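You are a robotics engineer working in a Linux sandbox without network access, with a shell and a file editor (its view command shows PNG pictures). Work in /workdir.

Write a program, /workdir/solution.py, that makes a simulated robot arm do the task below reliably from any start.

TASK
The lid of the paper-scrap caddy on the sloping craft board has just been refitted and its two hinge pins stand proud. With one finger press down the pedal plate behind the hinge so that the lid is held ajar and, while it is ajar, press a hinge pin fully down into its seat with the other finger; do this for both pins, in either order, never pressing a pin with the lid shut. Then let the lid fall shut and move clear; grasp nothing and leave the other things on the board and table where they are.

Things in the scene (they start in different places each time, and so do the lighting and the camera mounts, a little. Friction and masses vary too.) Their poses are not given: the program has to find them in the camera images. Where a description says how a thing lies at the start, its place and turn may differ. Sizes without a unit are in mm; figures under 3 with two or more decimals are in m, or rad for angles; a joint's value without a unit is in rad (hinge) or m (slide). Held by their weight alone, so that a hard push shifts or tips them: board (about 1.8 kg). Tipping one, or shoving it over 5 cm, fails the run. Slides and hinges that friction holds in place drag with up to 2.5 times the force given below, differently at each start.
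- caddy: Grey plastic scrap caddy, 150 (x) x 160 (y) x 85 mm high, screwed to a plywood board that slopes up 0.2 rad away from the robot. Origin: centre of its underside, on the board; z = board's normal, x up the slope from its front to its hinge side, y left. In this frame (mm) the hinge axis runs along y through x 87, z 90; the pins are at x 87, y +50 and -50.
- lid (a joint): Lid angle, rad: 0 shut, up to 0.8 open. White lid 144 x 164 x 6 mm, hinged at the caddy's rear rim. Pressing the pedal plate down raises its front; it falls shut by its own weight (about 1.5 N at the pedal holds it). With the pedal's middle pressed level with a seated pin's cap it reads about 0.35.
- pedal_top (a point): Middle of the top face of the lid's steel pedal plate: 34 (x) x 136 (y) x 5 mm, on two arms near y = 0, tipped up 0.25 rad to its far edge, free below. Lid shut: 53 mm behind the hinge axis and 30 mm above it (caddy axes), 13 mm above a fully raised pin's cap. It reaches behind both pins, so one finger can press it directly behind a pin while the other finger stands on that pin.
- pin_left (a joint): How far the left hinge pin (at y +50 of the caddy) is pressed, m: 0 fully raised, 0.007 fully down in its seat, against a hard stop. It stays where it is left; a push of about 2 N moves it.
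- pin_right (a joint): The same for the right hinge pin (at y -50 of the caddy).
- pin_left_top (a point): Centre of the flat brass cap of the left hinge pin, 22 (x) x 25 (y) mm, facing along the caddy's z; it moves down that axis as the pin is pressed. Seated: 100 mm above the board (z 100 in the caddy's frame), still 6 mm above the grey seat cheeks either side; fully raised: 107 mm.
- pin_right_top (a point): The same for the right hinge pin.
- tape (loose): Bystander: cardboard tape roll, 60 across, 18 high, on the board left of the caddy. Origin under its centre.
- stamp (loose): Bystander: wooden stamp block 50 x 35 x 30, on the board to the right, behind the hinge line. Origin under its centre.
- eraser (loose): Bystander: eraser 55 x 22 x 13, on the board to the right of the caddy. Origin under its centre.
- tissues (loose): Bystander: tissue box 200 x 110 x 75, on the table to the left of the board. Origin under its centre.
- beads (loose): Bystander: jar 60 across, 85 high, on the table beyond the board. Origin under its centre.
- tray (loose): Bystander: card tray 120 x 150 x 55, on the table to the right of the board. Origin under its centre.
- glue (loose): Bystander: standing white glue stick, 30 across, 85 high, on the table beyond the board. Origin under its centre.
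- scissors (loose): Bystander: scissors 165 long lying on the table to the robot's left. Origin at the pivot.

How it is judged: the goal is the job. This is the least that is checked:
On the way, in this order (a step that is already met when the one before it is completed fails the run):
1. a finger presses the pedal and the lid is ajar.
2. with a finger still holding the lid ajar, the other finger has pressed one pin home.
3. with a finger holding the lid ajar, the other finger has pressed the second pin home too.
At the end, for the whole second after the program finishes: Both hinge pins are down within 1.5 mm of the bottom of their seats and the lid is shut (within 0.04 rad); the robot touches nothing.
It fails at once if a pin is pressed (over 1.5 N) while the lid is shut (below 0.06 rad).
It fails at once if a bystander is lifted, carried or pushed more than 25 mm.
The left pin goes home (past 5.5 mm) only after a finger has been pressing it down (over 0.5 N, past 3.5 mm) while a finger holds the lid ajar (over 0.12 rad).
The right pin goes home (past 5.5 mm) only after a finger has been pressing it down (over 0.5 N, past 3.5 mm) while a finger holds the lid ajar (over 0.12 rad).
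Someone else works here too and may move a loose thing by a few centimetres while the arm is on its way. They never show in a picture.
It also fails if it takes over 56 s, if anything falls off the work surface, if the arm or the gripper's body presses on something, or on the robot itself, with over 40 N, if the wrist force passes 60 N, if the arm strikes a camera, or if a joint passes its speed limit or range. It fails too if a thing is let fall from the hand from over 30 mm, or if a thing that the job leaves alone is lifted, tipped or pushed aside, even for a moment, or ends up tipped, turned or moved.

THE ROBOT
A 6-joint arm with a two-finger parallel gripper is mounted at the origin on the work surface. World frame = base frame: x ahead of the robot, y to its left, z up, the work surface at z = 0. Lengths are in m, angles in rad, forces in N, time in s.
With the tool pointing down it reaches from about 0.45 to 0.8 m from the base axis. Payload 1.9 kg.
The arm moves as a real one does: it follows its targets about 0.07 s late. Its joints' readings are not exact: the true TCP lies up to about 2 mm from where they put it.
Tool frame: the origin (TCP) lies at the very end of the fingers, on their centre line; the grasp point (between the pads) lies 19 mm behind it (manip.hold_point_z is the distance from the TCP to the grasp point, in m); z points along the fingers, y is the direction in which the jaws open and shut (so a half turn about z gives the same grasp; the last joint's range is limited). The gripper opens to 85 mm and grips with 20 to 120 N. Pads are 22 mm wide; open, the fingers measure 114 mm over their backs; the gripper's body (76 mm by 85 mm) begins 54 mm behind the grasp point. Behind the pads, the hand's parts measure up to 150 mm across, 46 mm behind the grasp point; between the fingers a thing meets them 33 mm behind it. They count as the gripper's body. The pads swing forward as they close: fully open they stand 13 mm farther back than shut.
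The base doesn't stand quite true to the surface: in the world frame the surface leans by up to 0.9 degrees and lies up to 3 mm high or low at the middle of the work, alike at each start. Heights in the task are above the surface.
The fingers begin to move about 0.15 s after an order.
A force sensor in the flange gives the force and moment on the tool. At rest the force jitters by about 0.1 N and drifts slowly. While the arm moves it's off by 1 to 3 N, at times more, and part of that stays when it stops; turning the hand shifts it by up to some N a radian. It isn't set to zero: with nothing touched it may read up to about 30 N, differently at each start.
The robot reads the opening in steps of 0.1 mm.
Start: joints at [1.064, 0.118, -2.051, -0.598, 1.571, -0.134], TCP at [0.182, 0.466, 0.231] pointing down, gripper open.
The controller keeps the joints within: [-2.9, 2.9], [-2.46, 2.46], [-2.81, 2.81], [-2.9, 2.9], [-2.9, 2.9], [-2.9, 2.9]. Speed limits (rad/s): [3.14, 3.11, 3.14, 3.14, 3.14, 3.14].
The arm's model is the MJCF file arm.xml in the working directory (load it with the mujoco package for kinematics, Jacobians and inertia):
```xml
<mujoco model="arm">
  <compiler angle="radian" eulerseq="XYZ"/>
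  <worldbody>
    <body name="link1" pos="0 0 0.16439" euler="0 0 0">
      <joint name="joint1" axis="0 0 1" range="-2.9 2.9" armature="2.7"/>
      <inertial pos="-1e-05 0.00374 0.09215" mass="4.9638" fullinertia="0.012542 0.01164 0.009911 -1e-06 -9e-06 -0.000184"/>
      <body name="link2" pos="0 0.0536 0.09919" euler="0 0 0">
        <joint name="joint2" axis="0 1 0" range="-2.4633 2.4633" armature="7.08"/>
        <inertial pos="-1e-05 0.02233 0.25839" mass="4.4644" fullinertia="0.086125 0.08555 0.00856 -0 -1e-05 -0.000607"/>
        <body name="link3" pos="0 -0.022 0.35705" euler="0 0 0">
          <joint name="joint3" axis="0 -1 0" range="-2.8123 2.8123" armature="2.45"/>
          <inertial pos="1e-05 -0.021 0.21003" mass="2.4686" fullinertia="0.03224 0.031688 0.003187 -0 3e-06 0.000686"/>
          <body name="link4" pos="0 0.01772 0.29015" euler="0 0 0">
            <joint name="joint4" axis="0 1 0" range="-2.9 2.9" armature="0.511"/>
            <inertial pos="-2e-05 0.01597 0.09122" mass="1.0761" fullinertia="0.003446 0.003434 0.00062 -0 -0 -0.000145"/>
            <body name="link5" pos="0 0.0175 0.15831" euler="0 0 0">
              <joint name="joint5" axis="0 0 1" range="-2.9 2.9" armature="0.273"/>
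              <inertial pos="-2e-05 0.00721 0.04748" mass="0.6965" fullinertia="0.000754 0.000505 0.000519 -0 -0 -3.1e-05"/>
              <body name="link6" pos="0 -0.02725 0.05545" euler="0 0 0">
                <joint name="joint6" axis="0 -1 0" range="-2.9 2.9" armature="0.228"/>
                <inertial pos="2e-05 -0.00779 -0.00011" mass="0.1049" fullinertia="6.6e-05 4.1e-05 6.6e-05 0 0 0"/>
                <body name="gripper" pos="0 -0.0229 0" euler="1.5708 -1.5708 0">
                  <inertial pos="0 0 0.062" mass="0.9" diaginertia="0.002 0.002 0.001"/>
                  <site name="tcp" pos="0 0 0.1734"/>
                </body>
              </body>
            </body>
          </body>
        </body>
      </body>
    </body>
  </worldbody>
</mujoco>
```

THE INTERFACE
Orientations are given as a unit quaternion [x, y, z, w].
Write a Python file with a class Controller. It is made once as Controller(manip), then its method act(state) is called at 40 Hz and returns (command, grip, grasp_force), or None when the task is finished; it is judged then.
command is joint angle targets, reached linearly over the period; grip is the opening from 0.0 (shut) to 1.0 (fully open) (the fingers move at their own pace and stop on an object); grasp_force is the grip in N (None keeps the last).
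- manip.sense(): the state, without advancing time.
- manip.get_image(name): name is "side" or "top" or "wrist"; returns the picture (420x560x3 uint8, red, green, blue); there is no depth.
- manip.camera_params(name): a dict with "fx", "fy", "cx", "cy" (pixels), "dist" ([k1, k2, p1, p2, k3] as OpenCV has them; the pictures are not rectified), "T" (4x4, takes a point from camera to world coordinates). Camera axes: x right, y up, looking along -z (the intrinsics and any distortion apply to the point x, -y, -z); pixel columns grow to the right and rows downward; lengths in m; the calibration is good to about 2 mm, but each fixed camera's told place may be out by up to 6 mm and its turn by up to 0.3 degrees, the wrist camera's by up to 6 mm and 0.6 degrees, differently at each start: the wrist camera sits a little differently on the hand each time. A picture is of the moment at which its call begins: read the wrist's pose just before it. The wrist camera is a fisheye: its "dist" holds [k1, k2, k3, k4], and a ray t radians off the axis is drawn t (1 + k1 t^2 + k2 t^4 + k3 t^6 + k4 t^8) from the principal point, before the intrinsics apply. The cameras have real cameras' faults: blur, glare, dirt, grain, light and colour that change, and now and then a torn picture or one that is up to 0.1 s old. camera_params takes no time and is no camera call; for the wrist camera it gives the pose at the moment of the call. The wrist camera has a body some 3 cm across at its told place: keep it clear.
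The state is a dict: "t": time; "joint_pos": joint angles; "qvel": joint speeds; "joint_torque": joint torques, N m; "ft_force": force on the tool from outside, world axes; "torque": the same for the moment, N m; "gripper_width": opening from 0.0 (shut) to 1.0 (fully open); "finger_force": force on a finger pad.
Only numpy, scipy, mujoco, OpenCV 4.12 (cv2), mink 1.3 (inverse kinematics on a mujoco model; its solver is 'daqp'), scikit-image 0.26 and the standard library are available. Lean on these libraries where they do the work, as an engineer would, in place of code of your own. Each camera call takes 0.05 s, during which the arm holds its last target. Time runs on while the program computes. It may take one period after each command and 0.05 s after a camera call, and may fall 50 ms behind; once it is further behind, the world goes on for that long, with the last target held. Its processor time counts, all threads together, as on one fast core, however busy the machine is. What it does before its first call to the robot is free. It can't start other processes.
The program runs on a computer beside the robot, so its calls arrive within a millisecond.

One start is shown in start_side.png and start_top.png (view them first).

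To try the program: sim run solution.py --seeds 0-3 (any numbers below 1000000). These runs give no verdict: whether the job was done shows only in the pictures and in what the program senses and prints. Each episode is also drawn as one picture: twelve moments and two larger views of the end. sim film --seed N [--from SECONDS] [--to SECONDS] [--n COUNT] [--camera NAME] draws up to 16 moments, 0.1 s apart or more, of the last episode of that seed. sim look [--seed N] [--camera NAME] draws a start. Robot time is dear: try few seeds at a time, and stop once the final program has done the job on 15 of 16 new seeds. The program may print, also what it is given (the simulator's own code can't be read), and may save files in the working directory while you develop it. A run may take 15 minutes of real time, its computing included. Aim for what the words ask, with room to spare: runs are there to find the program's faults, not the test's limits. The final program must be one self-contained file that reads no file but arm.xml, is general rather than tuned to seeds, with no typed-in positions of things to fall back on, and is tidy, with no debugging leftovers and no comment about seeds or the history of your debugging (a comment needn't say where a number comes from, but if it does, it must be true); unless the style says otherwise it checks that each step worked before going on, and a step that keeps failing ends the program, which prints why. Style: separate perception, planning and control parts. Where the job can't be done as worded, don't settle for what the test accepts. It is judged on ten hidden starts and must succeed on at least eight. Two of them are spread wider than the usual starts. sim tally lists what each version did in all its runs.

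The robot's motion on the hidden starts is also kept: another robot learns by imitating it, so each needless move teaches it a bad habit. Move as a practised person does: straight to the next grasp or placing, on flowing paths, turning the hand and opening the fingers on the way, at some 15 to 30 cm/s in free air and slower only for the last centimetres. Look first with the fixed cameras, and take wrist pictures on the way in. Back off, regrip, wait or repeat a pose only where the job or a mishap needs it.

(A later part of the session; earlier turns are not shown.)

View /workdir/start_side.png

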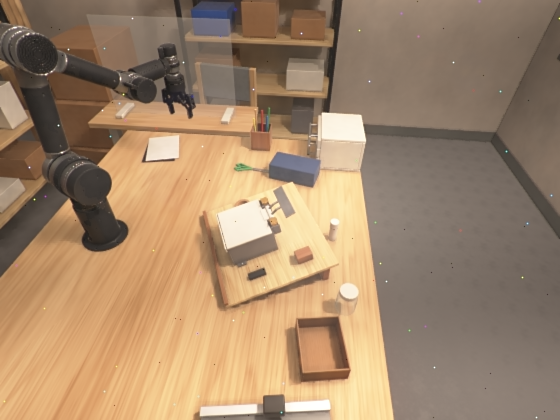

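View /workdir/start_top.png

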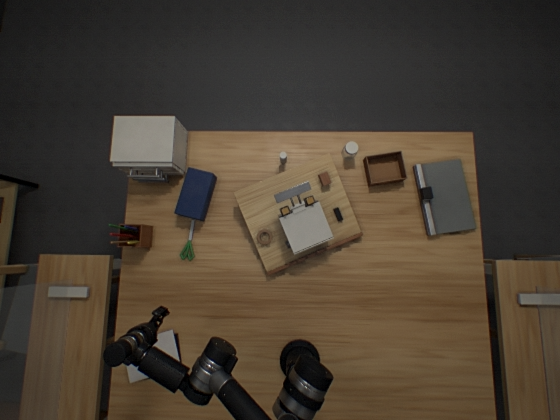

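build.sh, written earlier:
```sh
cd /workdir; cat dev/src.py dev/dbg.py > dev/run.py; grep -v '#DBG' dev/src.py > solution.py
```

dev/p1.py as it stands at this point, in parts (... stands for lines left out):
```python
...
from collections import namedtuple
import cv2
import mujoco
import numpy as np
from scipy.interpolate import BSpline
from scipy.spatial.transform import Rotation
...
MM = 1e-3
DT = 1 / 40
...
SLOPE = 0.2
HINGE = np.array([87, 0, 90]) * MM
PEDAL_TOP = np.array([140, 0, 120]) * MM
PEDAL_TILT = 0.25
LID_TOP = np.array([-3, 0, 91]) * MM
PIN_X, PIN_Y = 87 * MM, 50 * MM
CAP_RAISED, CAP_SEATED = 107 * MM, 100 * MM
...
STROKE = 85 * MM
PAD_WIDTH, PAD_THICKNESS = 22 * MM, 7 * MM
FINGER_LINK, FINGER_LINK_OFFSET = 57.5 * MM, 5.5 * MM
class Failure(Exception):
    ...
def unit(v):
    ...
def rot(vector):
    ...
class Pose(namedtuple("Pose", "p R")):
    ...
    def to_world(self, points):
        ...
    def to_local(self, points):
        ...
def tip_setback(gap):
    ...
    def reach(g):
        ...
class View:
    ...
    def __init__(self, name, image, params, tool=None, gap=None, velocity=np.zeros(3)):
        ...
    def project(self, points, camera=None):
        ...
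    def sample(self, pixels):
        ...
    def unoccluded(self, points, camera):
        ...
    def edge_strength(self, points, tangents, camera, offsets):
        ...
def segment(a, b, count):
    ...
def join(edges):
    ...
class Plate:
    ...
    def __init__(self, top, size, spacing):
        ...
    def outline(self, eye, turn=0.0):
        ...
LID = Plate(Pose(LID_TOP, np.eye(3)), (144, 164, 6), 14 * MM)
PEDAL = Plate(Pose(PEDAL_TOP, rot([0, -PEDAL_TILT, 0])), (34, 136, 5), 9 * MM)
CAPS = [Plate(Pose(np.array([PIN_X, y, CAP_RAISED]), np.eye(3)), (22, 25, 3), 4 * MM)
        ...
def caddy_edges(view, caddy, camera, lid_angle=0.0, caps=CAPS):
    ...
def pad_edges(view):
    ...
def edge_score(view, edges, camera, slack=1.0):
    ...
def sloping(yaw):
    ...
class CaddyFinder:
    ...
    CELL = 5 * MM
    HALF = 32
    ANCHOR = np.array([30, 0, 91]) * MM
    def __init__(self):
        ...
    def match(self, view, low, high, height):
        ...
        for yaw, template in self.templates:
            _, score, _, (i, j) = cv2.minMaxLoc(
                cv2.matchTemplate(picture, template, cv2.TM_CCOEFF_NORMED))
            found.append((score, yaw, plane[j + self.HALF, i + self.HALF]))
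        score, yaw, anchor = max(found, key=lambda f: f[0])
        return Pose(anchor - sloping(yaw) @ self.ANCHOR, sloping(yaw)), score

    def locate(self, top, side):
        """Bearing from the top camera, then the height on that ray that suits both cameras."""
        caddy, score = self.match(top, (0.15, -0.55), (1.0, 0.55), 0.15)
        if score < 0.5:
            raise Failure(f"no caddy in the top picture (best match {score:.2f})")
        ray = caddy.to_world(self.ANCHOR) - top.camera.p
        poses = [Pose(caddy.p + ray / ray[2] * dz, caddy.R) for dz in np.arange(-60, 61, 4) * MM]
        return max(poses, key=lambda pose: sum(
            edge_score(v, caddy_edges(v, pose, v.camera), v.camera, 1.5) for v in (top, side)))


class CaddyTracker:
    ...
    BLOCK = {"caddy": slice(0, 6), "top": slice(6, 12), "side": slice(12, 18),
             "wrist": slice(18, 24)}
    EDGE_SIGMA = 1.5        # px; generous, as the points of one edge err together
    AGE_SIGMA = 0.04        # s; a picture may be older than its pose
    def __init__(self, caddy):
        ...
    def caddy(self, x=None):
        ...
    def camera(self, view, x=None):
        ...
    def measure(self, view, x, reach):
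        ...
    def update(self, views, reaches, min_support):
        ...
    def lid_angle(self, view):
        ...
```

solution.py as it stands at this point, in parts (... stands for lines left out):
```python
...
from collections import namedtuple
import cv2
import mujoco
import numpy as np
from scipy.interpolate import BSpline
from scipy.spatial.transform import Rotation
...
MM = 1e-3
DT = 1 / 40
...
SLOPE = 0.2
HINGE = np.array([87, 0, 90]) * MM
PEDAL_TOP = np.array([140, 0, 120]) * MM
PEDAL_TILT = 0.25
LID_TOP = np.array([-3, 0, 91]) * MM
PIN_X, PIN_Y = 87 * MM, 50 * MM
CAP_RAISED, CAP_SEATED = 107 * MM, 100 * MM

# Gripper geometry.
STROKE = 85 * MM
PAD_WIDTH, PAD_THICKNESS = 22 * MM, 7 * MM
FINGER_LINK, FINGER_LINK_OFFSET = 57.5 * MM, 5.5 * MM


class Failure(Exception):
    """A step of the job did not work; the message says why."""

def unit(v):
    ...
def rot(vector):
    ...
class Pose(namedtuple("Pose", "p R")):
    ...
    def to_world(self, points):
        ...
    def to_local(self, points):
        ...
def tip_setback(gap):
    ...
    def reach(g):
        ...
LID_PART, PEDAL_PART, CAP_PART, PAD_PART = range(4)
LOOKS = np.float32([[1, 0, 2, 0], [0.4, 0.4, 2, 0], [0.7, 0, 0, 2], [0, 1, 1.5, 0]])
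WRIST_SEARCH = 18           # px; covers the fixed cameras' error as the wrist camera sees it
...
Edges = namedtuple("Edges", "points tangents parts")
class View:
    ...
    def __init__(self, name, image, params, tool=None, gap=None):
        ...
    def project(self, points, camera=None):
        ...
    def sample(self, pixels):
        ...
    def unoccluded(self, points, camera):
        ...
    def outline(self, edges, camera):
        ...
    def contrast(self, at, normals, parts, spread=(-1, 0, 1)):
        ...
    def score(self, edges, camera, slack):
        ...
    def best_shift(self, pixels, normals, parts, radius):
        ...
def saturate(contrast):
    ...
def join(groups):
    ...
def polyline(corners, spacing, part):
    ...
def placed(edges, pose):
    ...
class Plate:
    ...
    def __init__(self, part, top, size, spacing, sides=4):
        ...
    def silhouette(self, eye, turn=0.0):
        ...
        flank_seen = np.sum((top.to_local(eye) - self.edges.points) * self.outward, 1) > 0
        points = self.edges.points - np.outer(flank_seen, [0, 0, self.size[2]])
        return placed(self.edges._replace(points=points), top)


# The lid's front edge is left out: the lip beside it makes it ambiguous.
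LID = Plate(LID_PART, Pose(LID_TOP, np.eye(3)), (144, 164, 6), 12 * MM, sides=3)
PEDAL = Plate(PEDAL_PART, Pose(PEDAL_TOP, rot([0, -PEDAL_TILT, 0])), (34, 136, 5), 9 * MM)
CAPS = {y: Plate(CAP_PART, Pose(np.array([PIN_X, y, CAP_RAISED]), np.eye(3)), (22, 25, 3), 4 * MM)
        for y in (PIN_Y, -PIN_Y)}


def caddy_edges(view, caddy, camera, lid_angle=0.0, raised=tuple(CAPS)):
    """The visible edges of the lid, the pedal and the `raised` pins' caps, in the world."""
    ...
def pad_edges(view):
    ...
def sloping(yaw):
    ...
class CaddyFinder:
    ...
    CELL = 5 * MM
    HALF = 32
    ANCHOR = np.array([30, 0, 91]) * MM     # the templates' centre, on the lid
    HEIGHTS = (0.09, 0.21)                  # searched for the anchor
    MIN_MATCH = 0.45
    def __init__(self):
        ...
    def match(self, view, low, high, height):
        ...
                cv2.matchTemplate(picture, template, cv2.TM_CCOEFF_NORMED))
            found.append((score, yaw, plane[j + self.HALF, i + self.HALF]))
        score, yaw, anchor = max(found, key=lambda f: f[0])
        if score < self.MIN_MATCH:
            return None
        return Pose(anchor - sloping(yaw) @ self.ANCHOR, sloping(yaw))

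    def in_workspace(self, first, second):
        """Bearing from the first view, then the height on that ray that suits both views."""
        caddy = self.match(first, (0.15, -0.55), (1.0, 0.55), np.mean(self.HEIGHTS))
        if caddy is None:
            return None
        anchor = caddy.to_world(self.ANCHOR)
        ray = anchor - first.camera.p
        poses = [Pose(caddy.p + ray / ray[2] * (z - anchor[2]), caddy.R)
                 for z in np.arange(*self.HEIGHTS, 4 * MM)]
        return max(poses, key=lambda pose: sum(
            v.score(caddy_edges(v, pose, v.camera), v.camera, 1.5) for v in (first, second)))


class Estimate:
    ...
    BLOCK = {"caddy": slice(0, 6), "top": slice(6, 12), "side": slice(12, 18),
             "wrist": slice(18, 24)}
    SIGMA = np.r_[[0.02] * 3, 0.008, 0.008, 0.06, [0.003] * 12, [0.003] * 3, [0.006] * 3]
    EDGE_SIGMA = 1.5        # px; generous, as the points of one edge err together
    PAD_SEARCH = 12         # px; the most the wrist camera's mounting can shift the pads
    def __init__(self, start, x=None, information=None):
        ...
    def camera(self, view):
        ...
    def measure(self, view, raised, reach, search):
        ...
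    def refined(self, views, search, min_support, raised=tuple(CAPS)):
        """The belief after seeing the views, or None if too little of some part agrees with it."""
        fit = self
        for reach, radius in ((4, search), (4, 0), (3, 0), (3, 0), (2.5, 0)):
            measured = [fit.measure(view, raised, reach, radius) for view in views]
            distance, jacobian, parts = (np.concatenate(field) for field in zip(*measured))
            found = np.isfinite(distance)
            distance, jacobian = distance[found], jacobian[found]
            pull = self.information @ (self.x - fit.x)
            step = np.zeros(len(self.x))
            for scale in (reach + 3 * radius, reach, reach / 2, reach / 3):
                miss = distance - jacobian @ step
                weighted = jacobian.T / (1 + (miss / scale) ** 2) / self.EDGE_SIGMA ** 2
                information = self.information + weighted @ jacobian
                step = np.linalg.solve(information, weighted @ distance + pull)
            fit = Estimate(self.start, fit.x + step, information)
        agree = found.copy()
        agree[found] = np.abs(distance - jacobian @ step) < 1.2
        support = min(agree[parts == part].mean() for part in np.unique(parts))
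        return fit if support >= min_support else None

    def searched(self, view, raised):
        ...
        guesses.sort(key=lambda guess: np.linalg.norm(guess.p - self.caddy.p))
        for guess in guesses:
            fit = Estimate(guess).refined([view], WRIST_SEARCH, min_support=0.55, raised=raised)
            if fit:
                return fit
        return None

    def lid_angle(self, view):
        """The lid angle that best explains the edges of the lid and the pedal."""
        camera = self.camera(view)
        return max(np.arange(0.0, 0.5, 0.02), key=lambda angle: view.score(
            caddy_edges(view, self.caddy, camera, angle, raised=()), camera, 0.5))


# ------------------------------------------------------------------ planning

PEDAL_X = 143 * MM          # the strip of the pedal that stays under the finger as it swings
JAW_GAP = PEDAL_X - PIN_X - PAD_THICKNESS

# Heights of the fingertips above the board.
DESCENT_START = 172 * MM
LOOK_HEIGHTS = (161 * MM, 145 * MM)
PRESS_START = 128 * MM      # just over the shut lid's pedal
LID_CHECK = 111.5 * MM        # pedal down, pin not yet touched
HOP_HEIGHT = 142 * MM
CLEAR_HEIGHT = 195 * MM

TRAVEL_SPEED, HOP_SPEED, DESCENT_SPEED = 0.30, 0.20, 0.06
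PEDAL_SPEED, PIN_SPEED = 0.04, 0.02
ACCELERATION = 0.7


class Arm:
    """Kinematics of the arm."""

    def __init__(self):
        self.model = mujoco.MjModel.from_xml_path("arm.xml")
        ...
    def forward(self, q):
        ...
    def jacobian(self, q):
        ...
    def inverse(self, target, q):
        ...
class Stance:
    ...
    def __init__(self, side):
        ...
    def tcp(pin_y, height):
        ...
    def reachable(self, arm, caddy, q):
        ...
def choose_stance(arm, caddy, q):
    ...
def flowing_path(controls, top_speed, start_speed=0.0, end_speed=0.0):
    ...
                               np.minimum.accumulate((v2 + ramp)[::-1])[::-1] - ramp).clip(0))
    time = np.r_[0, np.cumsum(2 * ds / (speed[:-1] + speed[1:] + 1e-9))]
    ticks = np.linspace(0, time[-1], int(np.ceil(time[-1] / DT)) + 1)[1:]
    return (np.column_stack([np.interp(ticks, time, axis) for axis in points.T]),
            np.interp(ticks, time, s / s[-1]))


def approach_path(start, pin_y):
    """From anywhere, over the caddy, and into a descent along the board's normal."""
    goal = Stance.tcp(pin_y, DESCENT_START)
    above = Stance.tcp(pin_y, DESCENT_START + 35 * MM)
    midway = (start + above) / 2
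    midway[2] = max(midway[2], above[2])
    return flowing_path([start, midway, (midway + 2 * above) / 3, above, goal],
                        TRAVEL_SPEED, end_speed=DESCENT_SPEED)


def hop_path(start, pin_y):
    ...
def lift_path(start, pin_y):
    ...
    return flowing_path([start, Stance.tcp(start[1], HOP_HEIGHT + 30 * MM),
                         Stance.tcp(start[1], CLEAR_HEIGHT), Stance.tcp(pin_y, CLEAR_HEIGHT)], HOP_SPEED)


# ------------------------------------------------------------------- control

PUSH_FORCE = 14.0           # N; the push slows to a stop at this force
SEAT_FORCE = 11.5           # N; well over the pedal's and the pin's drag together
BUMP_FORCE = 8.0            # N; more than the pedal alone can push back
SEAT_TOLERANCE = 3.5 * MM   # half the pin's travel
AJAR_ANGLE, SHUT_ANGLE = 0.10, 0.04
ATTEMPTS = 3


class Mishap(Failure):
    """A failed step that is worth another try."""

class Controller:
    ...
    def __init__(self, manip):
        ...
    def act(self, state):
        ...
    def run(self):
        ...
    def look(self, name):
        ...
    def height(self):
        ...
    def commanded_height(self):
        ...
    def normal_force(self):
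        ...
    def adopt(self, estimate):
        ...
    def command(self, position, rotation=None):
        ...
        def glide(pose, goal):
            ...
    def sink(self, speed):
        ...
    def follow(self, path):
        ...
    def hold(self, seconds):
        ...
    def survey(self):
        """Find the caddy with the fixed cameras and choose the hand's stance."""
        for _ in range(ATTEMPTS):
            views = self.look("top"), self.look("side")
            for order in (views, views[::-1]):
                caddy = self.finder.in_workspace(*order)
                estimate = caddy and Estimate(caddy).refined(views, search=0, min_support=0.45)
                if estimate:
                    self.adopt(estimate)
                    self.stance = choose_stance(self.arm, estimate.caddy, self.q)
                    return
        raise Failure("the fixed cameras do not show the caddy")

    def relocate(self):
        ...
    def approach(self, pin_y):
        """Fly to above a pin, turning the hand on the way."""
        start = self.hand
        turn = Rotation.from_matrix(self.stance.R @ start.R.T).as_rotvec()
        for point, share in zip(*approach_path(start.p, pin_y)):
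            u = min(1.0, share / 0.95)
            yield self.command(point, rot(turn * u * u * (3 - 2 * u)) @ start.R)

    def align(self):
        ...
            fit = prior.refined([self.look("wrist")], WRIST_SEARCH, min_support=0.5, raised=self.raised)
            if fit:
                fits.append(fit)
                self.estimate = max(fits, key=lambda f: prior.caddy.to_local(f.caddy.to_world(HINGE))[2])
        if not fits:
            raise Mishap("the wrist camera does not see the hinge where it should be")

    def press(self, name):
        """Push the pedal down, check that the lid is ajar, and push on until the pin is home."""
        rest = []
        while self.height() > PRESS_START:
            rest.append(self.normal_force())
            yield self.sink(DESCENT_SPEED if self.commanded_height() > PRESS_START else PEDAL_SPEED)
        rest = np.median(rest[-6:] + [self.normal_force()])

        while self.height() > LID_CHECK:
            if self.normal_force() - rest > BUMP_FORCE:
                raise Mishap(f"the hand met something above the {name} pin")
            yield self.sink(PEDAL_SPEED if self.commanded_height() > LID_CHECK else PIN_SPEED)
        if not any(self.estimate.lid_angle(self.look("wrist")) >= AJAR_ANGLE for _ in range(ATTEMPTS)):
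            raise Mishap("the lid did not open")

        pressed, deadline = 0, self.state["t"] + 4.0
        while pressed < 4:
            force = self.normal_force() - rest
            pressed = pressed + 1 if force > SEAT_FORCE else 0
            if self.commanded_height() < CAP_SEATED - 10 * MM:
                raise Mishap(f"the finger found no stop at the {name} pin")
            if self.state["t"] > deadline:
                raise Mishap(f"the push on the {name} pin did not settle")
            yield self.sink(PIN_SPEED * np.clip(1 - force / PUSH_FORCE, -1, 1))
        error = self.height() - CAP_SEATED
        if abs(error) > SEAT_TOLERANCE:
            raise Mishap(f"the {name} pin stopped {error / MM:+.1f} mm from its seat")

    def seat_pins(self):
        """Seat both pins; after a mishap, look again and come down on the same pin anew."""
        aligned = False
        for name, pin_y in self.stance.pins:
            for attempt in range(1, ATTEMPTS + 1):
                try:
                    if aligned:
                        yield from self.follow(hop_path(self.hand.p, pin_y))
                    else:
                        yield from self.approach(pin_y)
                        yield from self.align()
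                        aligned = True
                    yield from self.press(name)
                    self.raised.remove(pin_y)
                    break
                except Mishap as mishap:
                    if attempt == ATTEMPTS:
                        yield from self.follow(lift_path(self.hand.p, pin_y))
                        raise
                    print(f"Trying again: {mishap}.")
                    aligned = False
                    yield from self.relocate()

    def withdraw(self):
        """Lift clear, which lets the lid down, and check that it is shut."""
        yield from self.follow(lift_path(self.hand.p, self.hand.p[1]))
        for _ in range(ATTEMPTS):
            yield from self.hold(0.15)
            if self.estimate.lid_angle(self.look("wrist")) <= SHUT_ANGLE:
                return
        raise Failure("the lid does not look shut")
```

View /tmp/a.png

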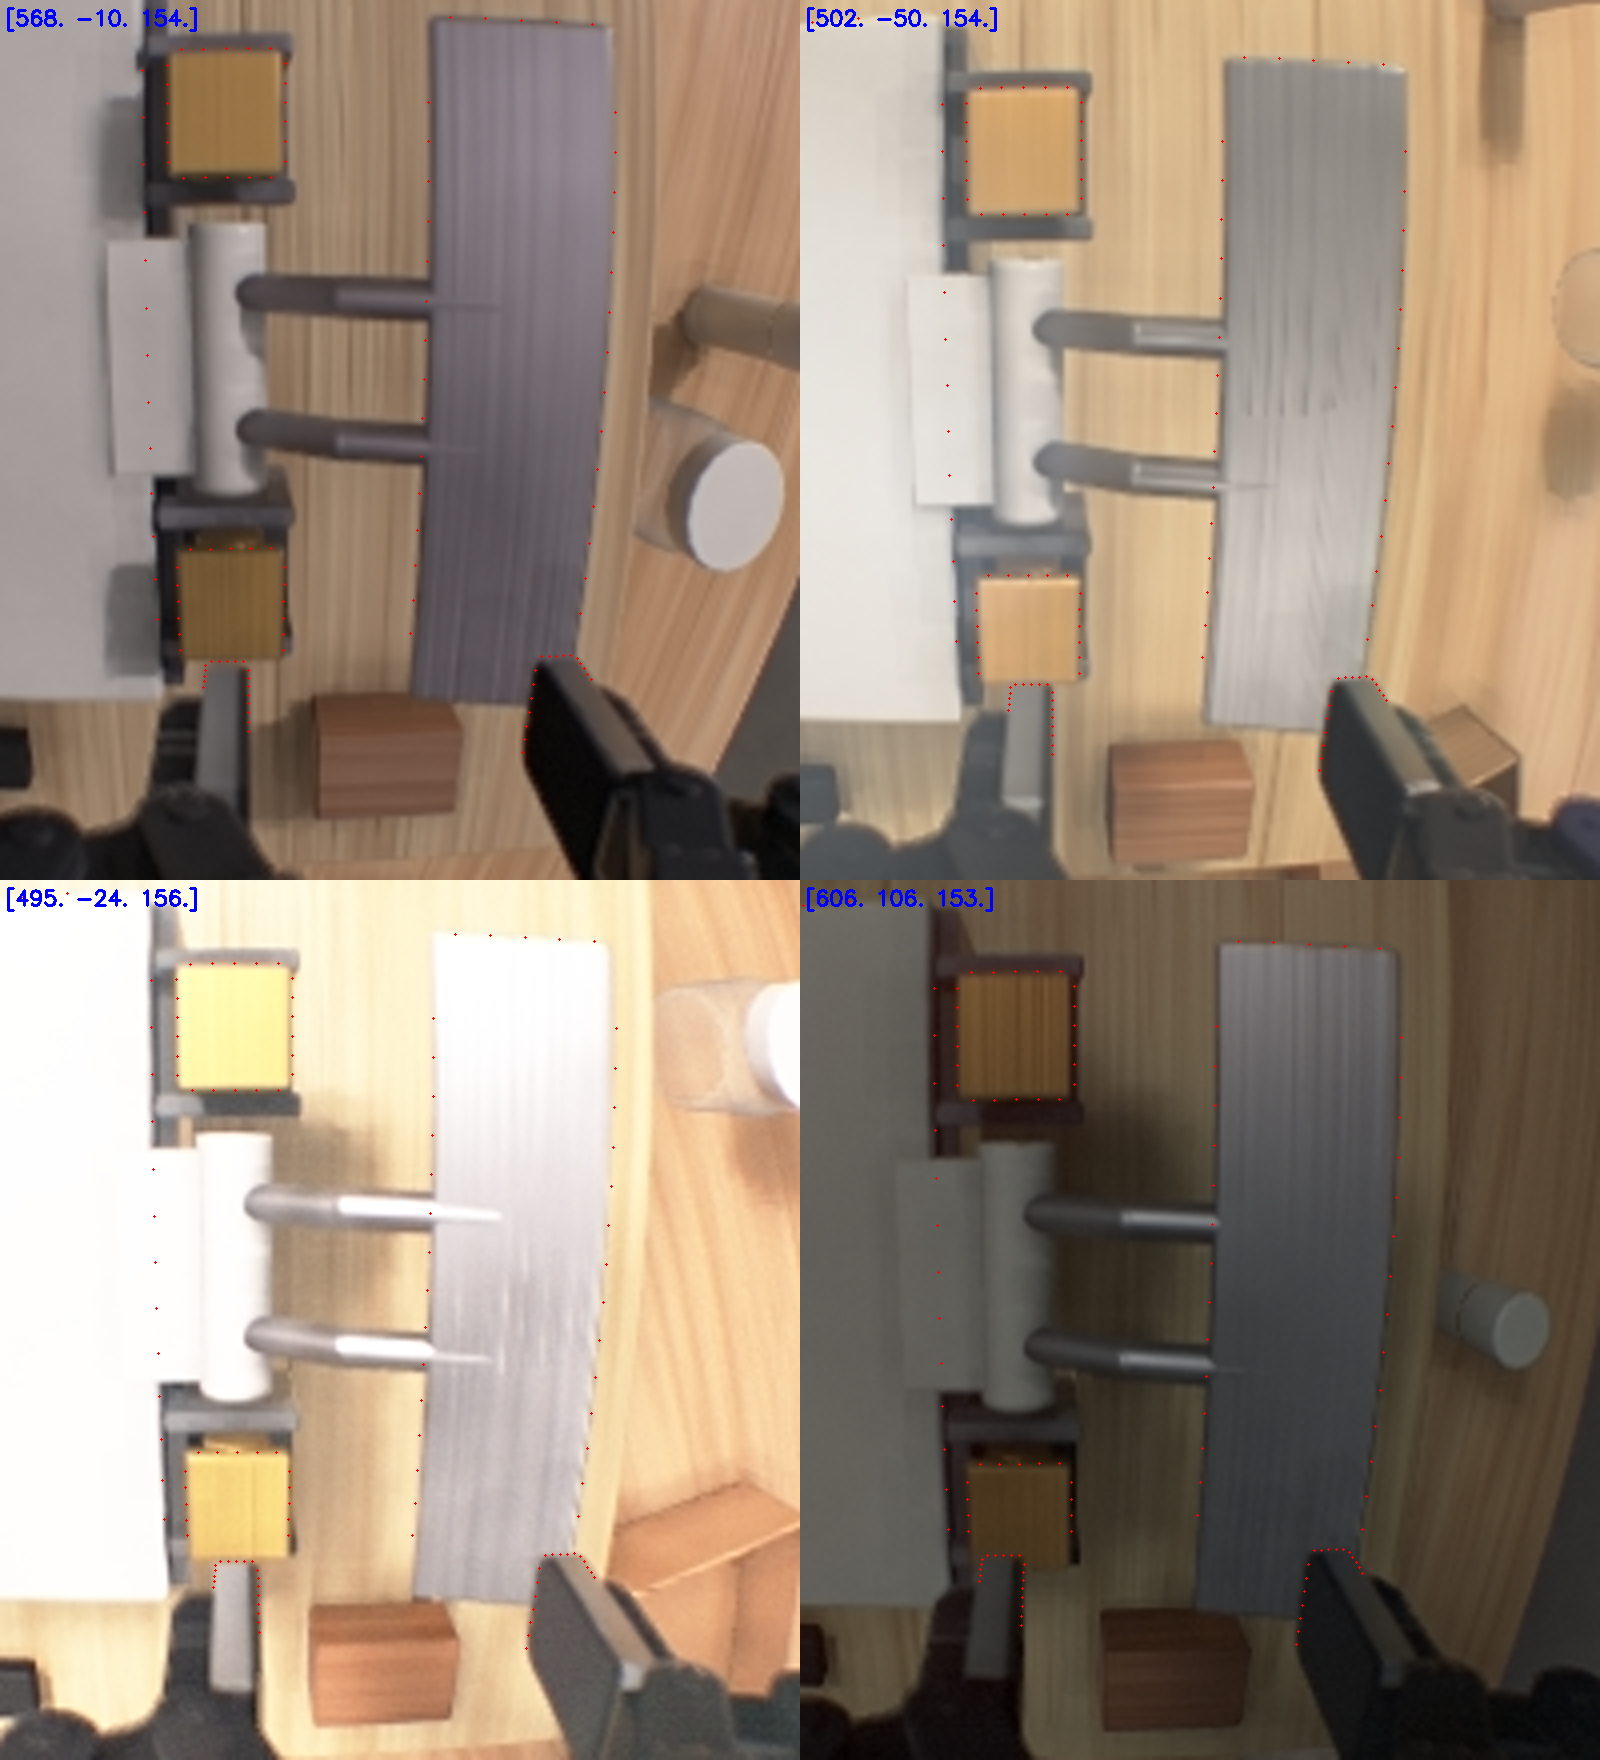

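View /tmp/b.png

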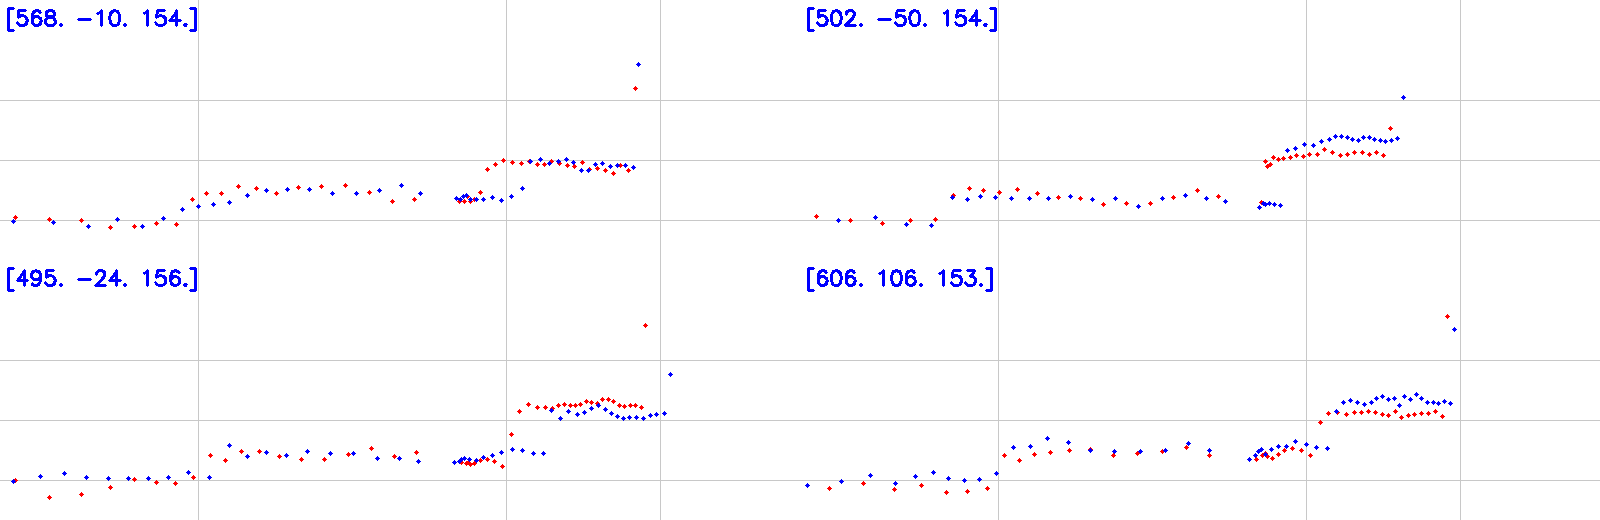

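```bash
cd /workdir; python - <<'E'
s=open('dev/src.py').read()
def rep(a,b):
    global s
    assert s.count(a)==1,a
    s=s.replace(a,b)
def between(a,b,new):
    global s
    i=s.index(a);j=s.index(b,i) if b else len(s);s=s[:i]+new+s[j:]
rep("PEDAL = Plate(PEDAL_PART, Pose(PEDAL_TOP, rot([0, -PEDAL_TILT, 0])), (34, 136, 5)","# The pedal counts as flat: its colour ends at the rim of its top face.\nPEDAL = Plate(PEDAL_PART, Pose(PEDAL_TOP, rot([0, -PEDAL_TILT, 0])), (34, 136, 0)")
rep("# ------------------------------------------------------------------ planning",'''def touch_height(heights, forces):
    """The height at which the force steps up in a descent, or None if it does not."""
    forces = np.asarray(forces)
    splits = range(2, len(forces) - 2)
    if not splits:
        return None
    i = min(splits, key=lambda i: i * forces[:i].var() + (len(forces) - i) * forces[i:].var())
    if forces[i:].mean() - forces[:i].mean() < 0.8:
        return None
    return (heights[i - 1] + heights[i]) / 2


# ------------------------------------------------------------------ planning''')
rep("LID_CHECK = 111.5","PEDAL_TOUCH = 121 * MM\nLID_CHECK = 111.5")
rep("AJAR_ANGLE, SHUT_ANGLE = 0.10, 0.04","AJAR_ANGLE = 0.07           # rad; the least opening that a wrist picture tells from shut")
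rep("<= SHUT_ANGLE","< AJAR_ANGLE")
between("    def press(self","    def seat_pins",'''    def press(self, name):
        """Push the pedal down, check that the lid is ajar, and push on until the pin is home."""
        free = []
        while self.height() > PRESS_START:
            free.append(self.normal_force())
            if free[-1] - free[0] > BUMP_FORCE:
                raise Mishap("the hand met something above the pedal")
            yield self.sink(DESCENT_SPEED if self.commanded_height() > PRESS_START else PEDAL_SPEED)
        rest = np.median(free[-6:] + [self.normal_force()])
        touch = yield from self.open_lid(rest)
        yield from self.push_to_stop(name, rest)

        # The stop must lie where the seat does, by sight or as measured down from the pedal.
        errors = [self.height() - CAP_SEATED]
        if touch is not None:
            errors.append(errors[0] - (touch - PEDAL_TOUCH))
        print("seat", name, np.round(np.array(errors) * 1e3, 1), self.state["t"])  #DBG
        if min(np.abs(errors)) > SEAT_TOLERANCE:
            raise Mishap(f"the {name} pin stopped {errors[0] / MM:+.1f} mm from its seat")

    def open_lid(self, rest):
        """Press the pedal until the lid is seen ajar; return the height at which it was felt."""
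        heights, forces = [], []
        while self.height() > LID_CHECK:
            heights.append(self.height())
            forces.append(self.normal_force() - rest)
            if forces[-1] > BUMP_FORCE:
                raise Mishap("the hand met something harder than the pedal")
            yield self.sink(PEDAL_SPEED if self.commanded_height() > LID_CHECK else PIN_SPEED)
        if not any(self.estimate.lid_angle(self.look("wrist")) > AJAR_ANGLE for _ in range(ATTEMPTS)):
            raise Mishap("the lid did not open")
        return touch_height(heights, forces)

    def push_to_stop(self, name, rest):
        """Sink, ever slower as the force grows, until a hard stop bears the push."""
        borne, deadline = 0, self.state["t"] + 4.0
        while borne < 4:
            if self.commanded_height() < CAP_SEATED - 10 * MM or self.state["t"] > deadline:
                raise Mishap(f"the finger found no stop at the {name} pin")
            force = self.normal_force() - rest
            borne = borne + 1 if force > SEAT_FORCE else 0
            yield self.sink(PIN_SPEED * np.clip(1 - force / PUSH_FORCE, -1, 1))

''')
open('dev/src.py','w').write(s)
E
sh dev/build.sh; python dev/t5.py | tail -20
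cat dev/run.py - > dev/run_moved.py <<'E'
_sv=Controller.survey
def _s(s):
    _sv(s);e=s.estimate
    s.adopt(Estimate(Pose(e.start.p+[.03,-.025,0],rot([0,0,.06])@e.start.R),e.x,e.information))
Controller.survey=_s
E
cat dev/run.py - > dev/run_flip.py <<'E'
_r=Stance.reachable
Stance.reachable=lambda s,*a: s.side<0 and _r(s,*a)
E
sim run dev/run_moved.py --seeds 4; sim run dev/run_flip.py --seeds 5
```

```text
[502.  -49.8 153.6] [0.8, 0.63, 0.98, 0.97]
8 0 accepted 40 err med/max 0.5 [1.2 1.3 1.7] rej sup None
8 6 accepted 38 err med/max 0.9 [1.8 1.9 2.2] rej sup 0.17142857142857143
30 0 accepted 24 err med/max 1.2 [2.6 2.6 2.7] rej sup 0.32
0.3 0.2 | 0.3 0.02 | 0.2 0.17 | 0.3 0.01 | 0.2 0.01 | 0.2 0.02 | 0.3 0.13 | 0.3 0.15 | 
[494.4 -23.9 156. ] [0.8, 0.74, 0.9, 0.94]
8 0 accepted 40 err med/max 0.7 [1.6 1.7 2.6] rej sup None
8 6 accepted 40 err med/max 0.9 [2.2 2.2 2.4] rej sup None
30 0 accepted 15 err med/max 2.0 [3.3 3.6 3.9] rej sup 0.5428571428571428
1.4 0.02 | 1.2 0.04 | 1.3 0.02 | 1.3 0.01 | 2.0 0.08 | 1.4 0.13 | 1.2 0.15 | 1.3 0.05 | 
[605.3 106.2 154. ] [0.8, 0.97, 0.82, 0.91]
8 0 accepted 40 err med/max 0.8 [1.7 1.9 1.9] rej sup None
8 6 accepted 39 err med/max 1.1 [2.4 3.  3.5] rej sup 0.5227272727272727
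30 0 accepted 17 err med/max 1.2 [2.  2.5 2.8] rej sup 0.5227272727272727
1.3 0.02 | 1.5 0.06 | 1.7 0.06 | 1.5 0.01 | 1.5 0.34 | 1.5 0.02 | 1.4 0.02 | 1.5 0.02 | 
[568.3  -9.1 153.5] [0.8, 0.69, 0.86, 0.97]
8 0 accepted 40 err med/max 0.7 [1.4 1.4 1.5] rej sup None
8 6 accepted 39 err med/max 1.1 [2.3 2.6 3. ] rej sup 0.5428571428571428
30 0 accepted 17 err med/max 1.8 [2.7 2.7 2.8] rej sup 0.5454545454545454
0.9 0.02 | 0.7 0.09 | 0.8 0.09 | 0.8 0.32 | 0.8 0.02 | 0.6 0.18 | 0.7 0.06 | 0.9 0.02 | 
seed 4: ran (12.0 s, 0.15 s of it while the program computed)
  peaks (forces smoothed over 0.04 s; joint_speed as a share of its limit): {'wrist_N': 16.87, 'joint_speed': 0.24}
  printed:
    [[0.91, 0.84, 0.69] z153.2] survey 0.0 hinge [485.3 -57.6 153.2] yaw -33.4 mount [0. 0. 0.] sup 0.69
    [[0.52, 0.46, 0.36, 0.94] z154.9] [[0.56, 0.49, 0.3, 0.94] z148.1] Trying again: the wrist camera does not see the hinge where it should be.
    reloc 4.22 hinge [488.6 -58.8 152.6] yaw -32.4 mount [ 0.2 -1.  -0.4] sup 0.73
    [[0.8, 0.97, 0.8, 0.91] z152.9] wrist 5.33 hinge [488.7 -58.1 152.9] yaw -32.4 mount [-0.3 -0.7  0.5] sup 0.8
    [[0.8, 0.76, 0.89, 0.89] z152.8] wrist 5.62 hinge [488.7 -58.1 152.9] yaw -32.4 mount [-0.3 -0.7  0.5] sup 0.8
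    lid 0.24; seat right [ 4.4 -0.3] 7.25
    lid 0.22; seat left [ 3.1 -0.4] 9.725
    lid 0.06; Both pins are seated and the lid is shut.
seed 4 drawn, picture: /workdir/pics/film_18_4.png
1 run
seed 5: ran (9.25 s, 0.07 s of it while the program computed)
  peaks (forces smoothed over 0.04 s; joint_speed as a share of its limit): {'wrist_N': 16.85, 'joint_speed': 0.75}
  printed:
    [[0.86, 0.91, 0.69] z156.7] survey 0.0 hinge [527.1 135.8 156.7] yaw -11.3 mount [0. 0. 0.] sup 0.69
    [[0.8, 0.8, 0.93, 1.0] z153.3] wrist 2.4 hinge [528.3 135.1 153.3] yaw -11.5 mount [-1.7 -2.  -0.5] sup 0.8
    [[0.6, 0.88, 0.92, 1.0] z153.3] wrist 2.7 hinge [528.3 135.1 153.3] yaw -11.5 mount [-1.7 -2.  -0.5] sup 0.8
    lid 0.18; seat left [1.  0.3] 4.425
    lid 0.24; seat right [2.2 0.2] 6.975
    lid 0.04; Both pins are seated and the lid is shut.
seed 5 drawn, picture: /workdir/pics/film_19_5.png
1 run
```

```bash
cd /workdir; cat > dev/t7.py <<'E'
import sys;sys.path.insert(0,'dev')
import src
from src import *
import pickle,glob,time
np.set_printoptions(precision=2,suppress=True,linewidth=160)
A=Arm();F=CaddyFinder()
for f in sorted(glob.glob('data/r*.pkl'))[1:]:
    d=pickle.load(open(f,'rb'));L=d['log']
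    V=[View(n,im,p) for n,p,im,st in d['v'][:2]];e0=Estimate(F.in_workspace(*V)).refined(V,0,0)
    W=[View(n,im,p,A.forward(st['joint_pos']),st['gripper_width']*STROKE) for n,p,im,st in d['v'][2:]]
    stops=[L[m][np.argmax(L[m,5])][-3:] for m in(L[:,0]<L[-1,0]-2.2,L[:,0]>L[-1,0]-2.2)]
    for th,fl in((7,0),(7.5,0),(7.5,5)):
        src.PAD_THICKNESS=th*MM;PEDAL.size[2]=fl*MM
        e=e0.refined([W[-4]],18,0)
        print(np.array([e.caddy.to_local(s)[2]+tip_setback(JAW_GAP)-.1 for s in stops])*1e3,e.sups,end=' | ')
    print()
    t=time.time()
    def la(v):
        cam=e.camera(v)
        return max(((v.score(caddy_edges(v,Pose(e.caddy.to_world([0,0,dz]),e.caddy.R),cam,a,raised=()),cam,.5),a,dz) for a in np.arange(0,.31,.02) for dz in(-.003,-.0015,0,.0015,.003)))[1:]
    print('      ',np.array([e.lid_angle(v) for v in W[-3:]]),np.array([la(v) for v in W[-3:]]).T.tolist(),(time.time()-t)/3)
E
python dev/t7.py
```

```text
[0.91 0.89] [0.8, 0.74, 0.97, 0.94] | [0.74 0.71] [0.8, 0.77, 0.97, 0.86] | [0.74 0.71] [0.8, 0.77, 0.97, 0.86] | 
       [0.18 0.14 0.02] [[0.18, 0.14, 0.0], [0.0, 0.0015, 0.003]] 0.021395365397135418
[3.12 2.62] [0.8, 0.56, 1.0, 1.0] | [2.66 2.15] [0.8, 0.56, 1.0, 1.0] | [2.66 2.15] [0.8, 0.56, 1.0, 1.0] | 
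       [0.2  0.24 0.  ] [[0.2, 0.2, 0.0], [0.0015, 0.003, 0.0015]] 0.021779457728068035
[ 0.81 -0.3 ] [0.8, 0.76, 0.87, 1.0] | [ 0.22 -0.89] [0.8, 0.79, 0.87, 1.0] | [ 0.22 -0.89] [0.8, 0.79, 0.87, 1.0] | 
       [0.18 0.14 0.02] [[0.18, 0.14, 0.02], [0.0, 0.0015, -0.0015]] 0.022220452626546223
[1.19 0.82] [0.8, 0.97, 0.94, 0.97] | [0.74 0.35] [0.8, 0.97, 0.94, 0.94] | [0.74 0.35] [0.8, 0.97, 0.94, 0.94] | 
       [0.16 0.18 0.  ] [[0.16, 0.16, 0.0], [0.0, 0.003, 0.0]] 0.022852023442586262
[3.44 2.63] [0.8, 0.79, 0.78, 0.97] | [2.99 2.12] [0.8, 0.76, 0.76, 0.89] | [2.99 2.12] [0.8, 0.76, 0.76, 0.89] | 
       [0.24 0.2  0.04] [[0.24, 0.2, 0.02], [0.0, 0.0, 0.003]] 0.02172112464904785
[1.05 2.09] [0.6, 0.85, 0.92, 0.97] | [0.57 1.61] [0.6, 0.85, 0.92, 0.86] | [1.61 2.67] [0.6, 0.49, 0.71, 0.83] | 
       [0.18 0.24 0.04] [[0.18, 0.2, 0.04], [0.0, 0.003, 0.003]] 0.02282253901163737
```

```bash
cd /workdir; python - <<'E'
s=open('dev/src.py').read()
def rep(a,b):
    global s
    assert s.count(a)==1,a
    s=s.replace(a,b)
def between(a,b,new):
    global s
    i=s.index(a);j=s.index(b,i) if b else len(s);s=s[:i]+new+s[j:]
rep("22 * MM, 7 * MM","22 * MM, 7.5 * MM")
rep("jacobian @ step) < 1.2","jacobian @ step) < 1.4")
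between("    def lid_angle(self","def touch_height",'''    def lid_angle(self, view):
        """The angle that best explains the edges of lid and pedal, allowing for a height error."""
        camera = self.camera(view)
        poses = [Pose(self.caddy.to_world([0, 0, dz * MM]), self.caddy.R) for dz in (-2.5, 0, 2.5)]
        return max(np.arange(0.0, 0.37, 0.02), key=lambda angle: max(
            view.score(caddy_edges(view, pose, camera, angle, raised=()), camera, 0.5)
            for pose in poses))


''')
rep('''    """The height at which the force steps up in a descent, or None if it does not."""
    forces = np.asarray(forces)''','''    """The height at which the force first steps up in a descent, or None if it does not."""
    forces = np.minimum(forces, 2.5)    # N; so that a later, larger step does not outweigh it''')
rep("BUMP_FORCE = 8.0            # N; more than the pedal alone can push back","BUMP_FORCE = 10.0           # N; more than pedal and sliding pin can push back")
rep("well over the pedal's and the pin's drag together","only a hard stop bears this much")
rep("ACCELERATION = 0.7","ACCELERATION = 0.7\nTURN_RATE = 0.8             # rad/s; the hand's mean rate of turn, at most")
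rep("def approach_path(start, pin_y):","def approach_path(start, pin_y, turn_angle):")
rep('''    return flowing_path([start, midway, (midway + 2 * above) / 3, above, goal],
                        TRAVEL_SPEED, end_speed=DESCENT_SPEED)''','''    speed = TURN_RATE * np.linalg.norm(goal - start) / max(turn_angle, 1e-3)
    return flowing_path([start, midway, (midway + 2 * above) / 3, above, goal],
                        np.clip(speed, DESCENT_SPEED, TRAVEL_SPEED), end_speed=DESCENT_SPEED)''')
rep("approach_path(start.p, pin_y))","approach_path(start.p, pin_y, np.linalg.norm(turn)))")
rep("def in_workspace","def locate");rep("finder.in_workspace","finder.locate")
open('dev/src.py','w').write(s)
E
sed -i 's/in_workspace/locate/g' dev/t*.py; sh dev/build.sh; python dev/t5.py | grep accepted; sim run dev/run.py --seeds 100-107
```

```text
8 0 accepted 40 err med/max 0.8 [1.5 1.5 1.6] rej sup None
8 6 accepted 38 err med/max 0.9 [2.1 2.2 2.2] rej sup 0.17142857142857143
30 0 accepted 24 err med/max 1.3 [2.3 2.5 2.5] rej sup 0.32
8 0 accepted 40 err med/max 0.6 [1.5 1.5 1.9] rej sup None
8 6 accepted 40 err med/max 0.9 [2.  2.1 2.5] rej sup None
30 0 accepted 17 err med/max 2.0 [2.9 3.  4.7] rej sup 0.38636363636363635
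8 0 accepted 40 err med/max 0.9 [1.8 2.  3.1] rej sup None
8 6 accepted 39 err med/max 1.3 [2.5 3.3 8. ] rej sup 0.2
30 0 accepted 17 err med/max 1.1 [2.3 2.4 3. ] rej sup 0.5454545454545454
8 0 accepted 40 err med/max 0.5 [1.5 1.5 1.6] rej sup None
8 6 accepted 40 err med/max 1.0 [2.3 2.4 2.9] rej sup None
30 0 accepted 17 err med/max 2.1 [2.9 3.1 3.1] rej sup 0.5454545454545454
seed 100: ran (9.92 s, 0.07 s of it while the program computed)
  peaks (forces smoothed over 0.04 s; joint_speed as a share of its limit): {'wrist_N': 15.43, 'joint_speed': 0.21}
  printed:
    [[0.78, 0.96, 0.68] z157.1] survey 0.0 hinge [650.4 -22.2 157.1] yaw -19.7 mount [0. 0. 0.] sup 0.68
    [[0.86, 0.97, 0.82, 1.0] z152.6] wrist 3.17 hinge [652.9 -13.3 152.6] yaw -19.5 mount [-0.2  6.  -0.6] sup 0.82
    [[0.8, 0.94, 0.95, 1.0] z153.7] wrist 3.5 hinge [652.3 -13.6 153.7] yaw -19.5 mount [-0.2  5.8 -1. ] sup 0.8
    lid 0.18; seat right [1.1 0.4] 5.1
    lid 0.16; seat left [0.1 0.1] 7.65
    lid 0.02; Both pins are seated and the lid is shut.
seed 101: ran (10.02 s, 0.07 s of it while the program computed)
  peaks (forces smoothed over 0.04 s; joint_speed as a share of its limit): {'wrist_N': 17.57, 'joint_speed': 0.29}
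  printed:
    [[0.81, 0.93, 0.92] z152.7] survey 0.0 hinge [ 541.5 -131.8  152.7] yaw -8.3 mount [0. 0. 0.] sup 0.81
    [[0.8, 0.94, 0.84, 0.97] z154.4] wrist 3.3 hinge [ 541.5 -129.3  154.4] yaw -7.9 mount [-0.6  4.9 -2.5] sup 0.8
    [[0.8, 0.94, 0.87, 1.0] z153.9] wrist 3.62 hinge [ 541.5 -129.3  154.4] yaw -7.9 mount [-0.6  4.9 -2.5] sup 0.8
    lid 0.2; seat right [ 2.3 -0. ] 5.15
    lid 0.22; seat left [1.5 0.4] 7.55
    lid 0.1; lid 0.04; Both pins are seated and the lid is shut.
seed 102: ran (9.5 s, 0.07 s of it while the program computed)
  peaks (forces smoothed over 0.04 s; joint_speed as a share of its limit): {'wrist_N': 18.85, 'joint_speed': 0.23}
  printed:
    [[0.91, 0.85, 0.9] z146.4] survey 0.0 hinge [542.1 -68.6 146.4] yaw -36.5 mount [0. 0. 0.] sup 0.85
    [[0.8, 0.97, 0.92, 1.0] z153.4] wrist 3.05 hinge [538.5 -68.1 153.4] yaw -35.9 mount [ 0.6 -1.4  2. ] sup 0.8
    [[0.8, 0.97, 0.94, 1.0] z152.8] wrist 3.38 hinge [538.5 -68.1 153.4] yaw -35.9 mount [ 0.6 -1.4  2. ] sup 0.8
    lid 0.22; seat right [ 3.1 -0.2] 4.85
    lid 0.22; seat left [2.1 0. ] 7.225
    lid 0.04; Both pins are seated and the lid is shut.
seed 103: ran (10.1 s, 0.07 s of it while the program computed)
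  peaks (forces smoothed over 0.04 s; joint_speed as a share of its limit): {'wrist_N': 17.04, 'joint_speed': 0.37}
  printed:
    [[0.89, 0.96, 0.83] z160.2] survey 0.0 hinge [504.5  67.  160.2] yaw 11.1 mount [0. 0. 0.] sup 0.83
    [[0.8, 0.97, 0.92, 0.89] z156.5] wrist 2.73 hinge [508.3  59.6 156.5] yaw 11.1 mount [-2.8  4.   1.5] sup 0.8
    [[0.8, 0.94, 0.94, 0.94] z156.4] wrist 3.05 hinge [508.3  59.6 156.5] yaw 11.1 mount [-2.8  4.   1.5] sup 0.8
    lid 0.14; seat right [-1.1 -0. ] 4.85
    lid 0.16; seat left [-1.2  0.3] 7.425
    lid 0.08; lid 0.08; lid 0.08; Stopped: the lid does not look shut.
seed 104: ran (9.5 s, 0.07 s of it while the program computed)
  peaks (forces smoothed over 0.04 s; joint_speed as a share of its limit): {'wrist_N': 18.43, 'joint_speed': 0.29}
  printed:
    [[0.91, 0.89, 0.82] z155.7] survey 0.0 hinge [603.7 126.4 155.7] yaw 1.2 mount [0. 0. 0.] sup 0.82
    [[0.8, 0.94, 1.0, 0.97] z153.6] wrist 2.77 hinge [607.8 126.7 153.6] yaw 1.4 mount [ 1.1  5.  -1. ] sup 0.8
    [[0.8, 0.94, 0.86, 1.0] z153.2] wrist 3.1 hinge [607.8 126.7 153.6] yaw 1.4 mount [ 1.1  5.  -1. ] sup 0.8
    lid 0.18; seat right [0.7 0.5] 4.7
    lid 0.18; seat left [-0.1  0.2] 7.225
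    lid 0.04; Both pins are seated and the lid is shut.
seed 105: ran (9.95 s, 0.07 s of it while the program computed)
  peaks (forces smoothed over 0.04 s; joint_speed as a share of its limit): {'wrist_N': 16.75, 'joint_speed': 0.28}
  printed:
    [[0.86, 0.79, 0.81] z146.1] survey 0.0 hinge [546.3  23.9 146.1] yaw -5.7 mount [0. 0. 0.] sup 0.79
    [[0.8, 0.56, 0.78, 1.0] z153.1] wrist 2.88 hinge [542.5  18.9 153.1] yaw -4.9 mount [-4.8  1.4 -2.1] sup 0.56
    [[0.68, 0.97, 0.26, 0.94] z146.9] lid 0.18; seat right [2.5 0.3] 4.775
    lid 0.24; seat left [ 1.9 -0.1] 7.275
    lid 0.08; lid 0.08; lid 0.08; Stopped: the lid does not look shut.
seed 106: ran (9.75 s, 0.07 s of it while the program computed)
  peaks (forces smoothed over 0.04 s; joint_speed as a share of its limit): {'wrist_N': 19.05, 'joint_speed': 0.25}
  printed:
    [[0.86, 0.97, 0.75] z150.3] survey 0.0 hinge [599.  -34.1 150.3] yaw -10.7 mount [0. 0. 0.] sup 0.75
    [[0.8, 0.94, 0.93, 1.0] z153.2] wrist 3.12 hinge [597.1 -29.3 153.2] yaw -10.5 mount [-1.3  2.4 -3. ] sup 0.8
    [[0.8, 0.94, 0.9, 1.0] z153.3] wrist 3.45 hinge [597.1 -29.6 153.3] yaw -10.4 mount [-1.2  2.2 -2.9] sup 0.8
    lid 0.18; seat right [2.1 0.6] 5.0
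    lid 0.22; seat left [ 1.3 -0. ] 7.475
    lid 0.04; Both pins are seated and the lid is shut.
seed 107: ran (10.02 s, 0.07 s of it while the program computed)
  peaks (forces smoothed over 0.04 s; joint_speed as a share of its limit): {'wrist_N': 20.95, 'joint_speed': 0.27}
  printed:
    [[0.82, 0.85, 0.92] z156.6] survey 0.0 hinge [567.2 -94.  156.6] yaw -10.0 mount [0. 0. 0.] sup 0.82
    [[0.85, 1.0, 0.8, 1.0] z153.1] wrist 3.22 hinge [567.8 -87.8 153.1] yaw -9.5 mount [-1.7  1.7  0. ] sup 0.8
    [[0.8, 0.91, 0.92, 0.86] z155.1] wrist 3.54 hinge [567.  -88.5 155.1] yaw -9.5 mount [-1.6  1.   0.7] sup 0.8
    lid 0.18; seat right [1.  0.4] 5.1667
    lid 0.2; seat left [-0.1  0.6] 7.7417
    lid 0.04; Both pins are seated and the lid is shut.
seed 100 drawn, picture: /workdir/pics/film_27_100.png
seed 101 drawn, picture: /workdir/pics/film_27_101.png
seed 102 drawn, picture: /workdir/pics/film_27_102.png
seed 103 drawn, picture: /workdir/pics/film_27_103.png
seed 104 drawn, picture: /workdir/pics/film_27_104.png
seed 105 drawn, picture: /workdir/pics/film_27_105.png
seed 106 drawn, picture: /workdir/pics/film_27_106.png
seed 107 drawn, picture: /workdir/pics/film_27_107.png
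8 run
```

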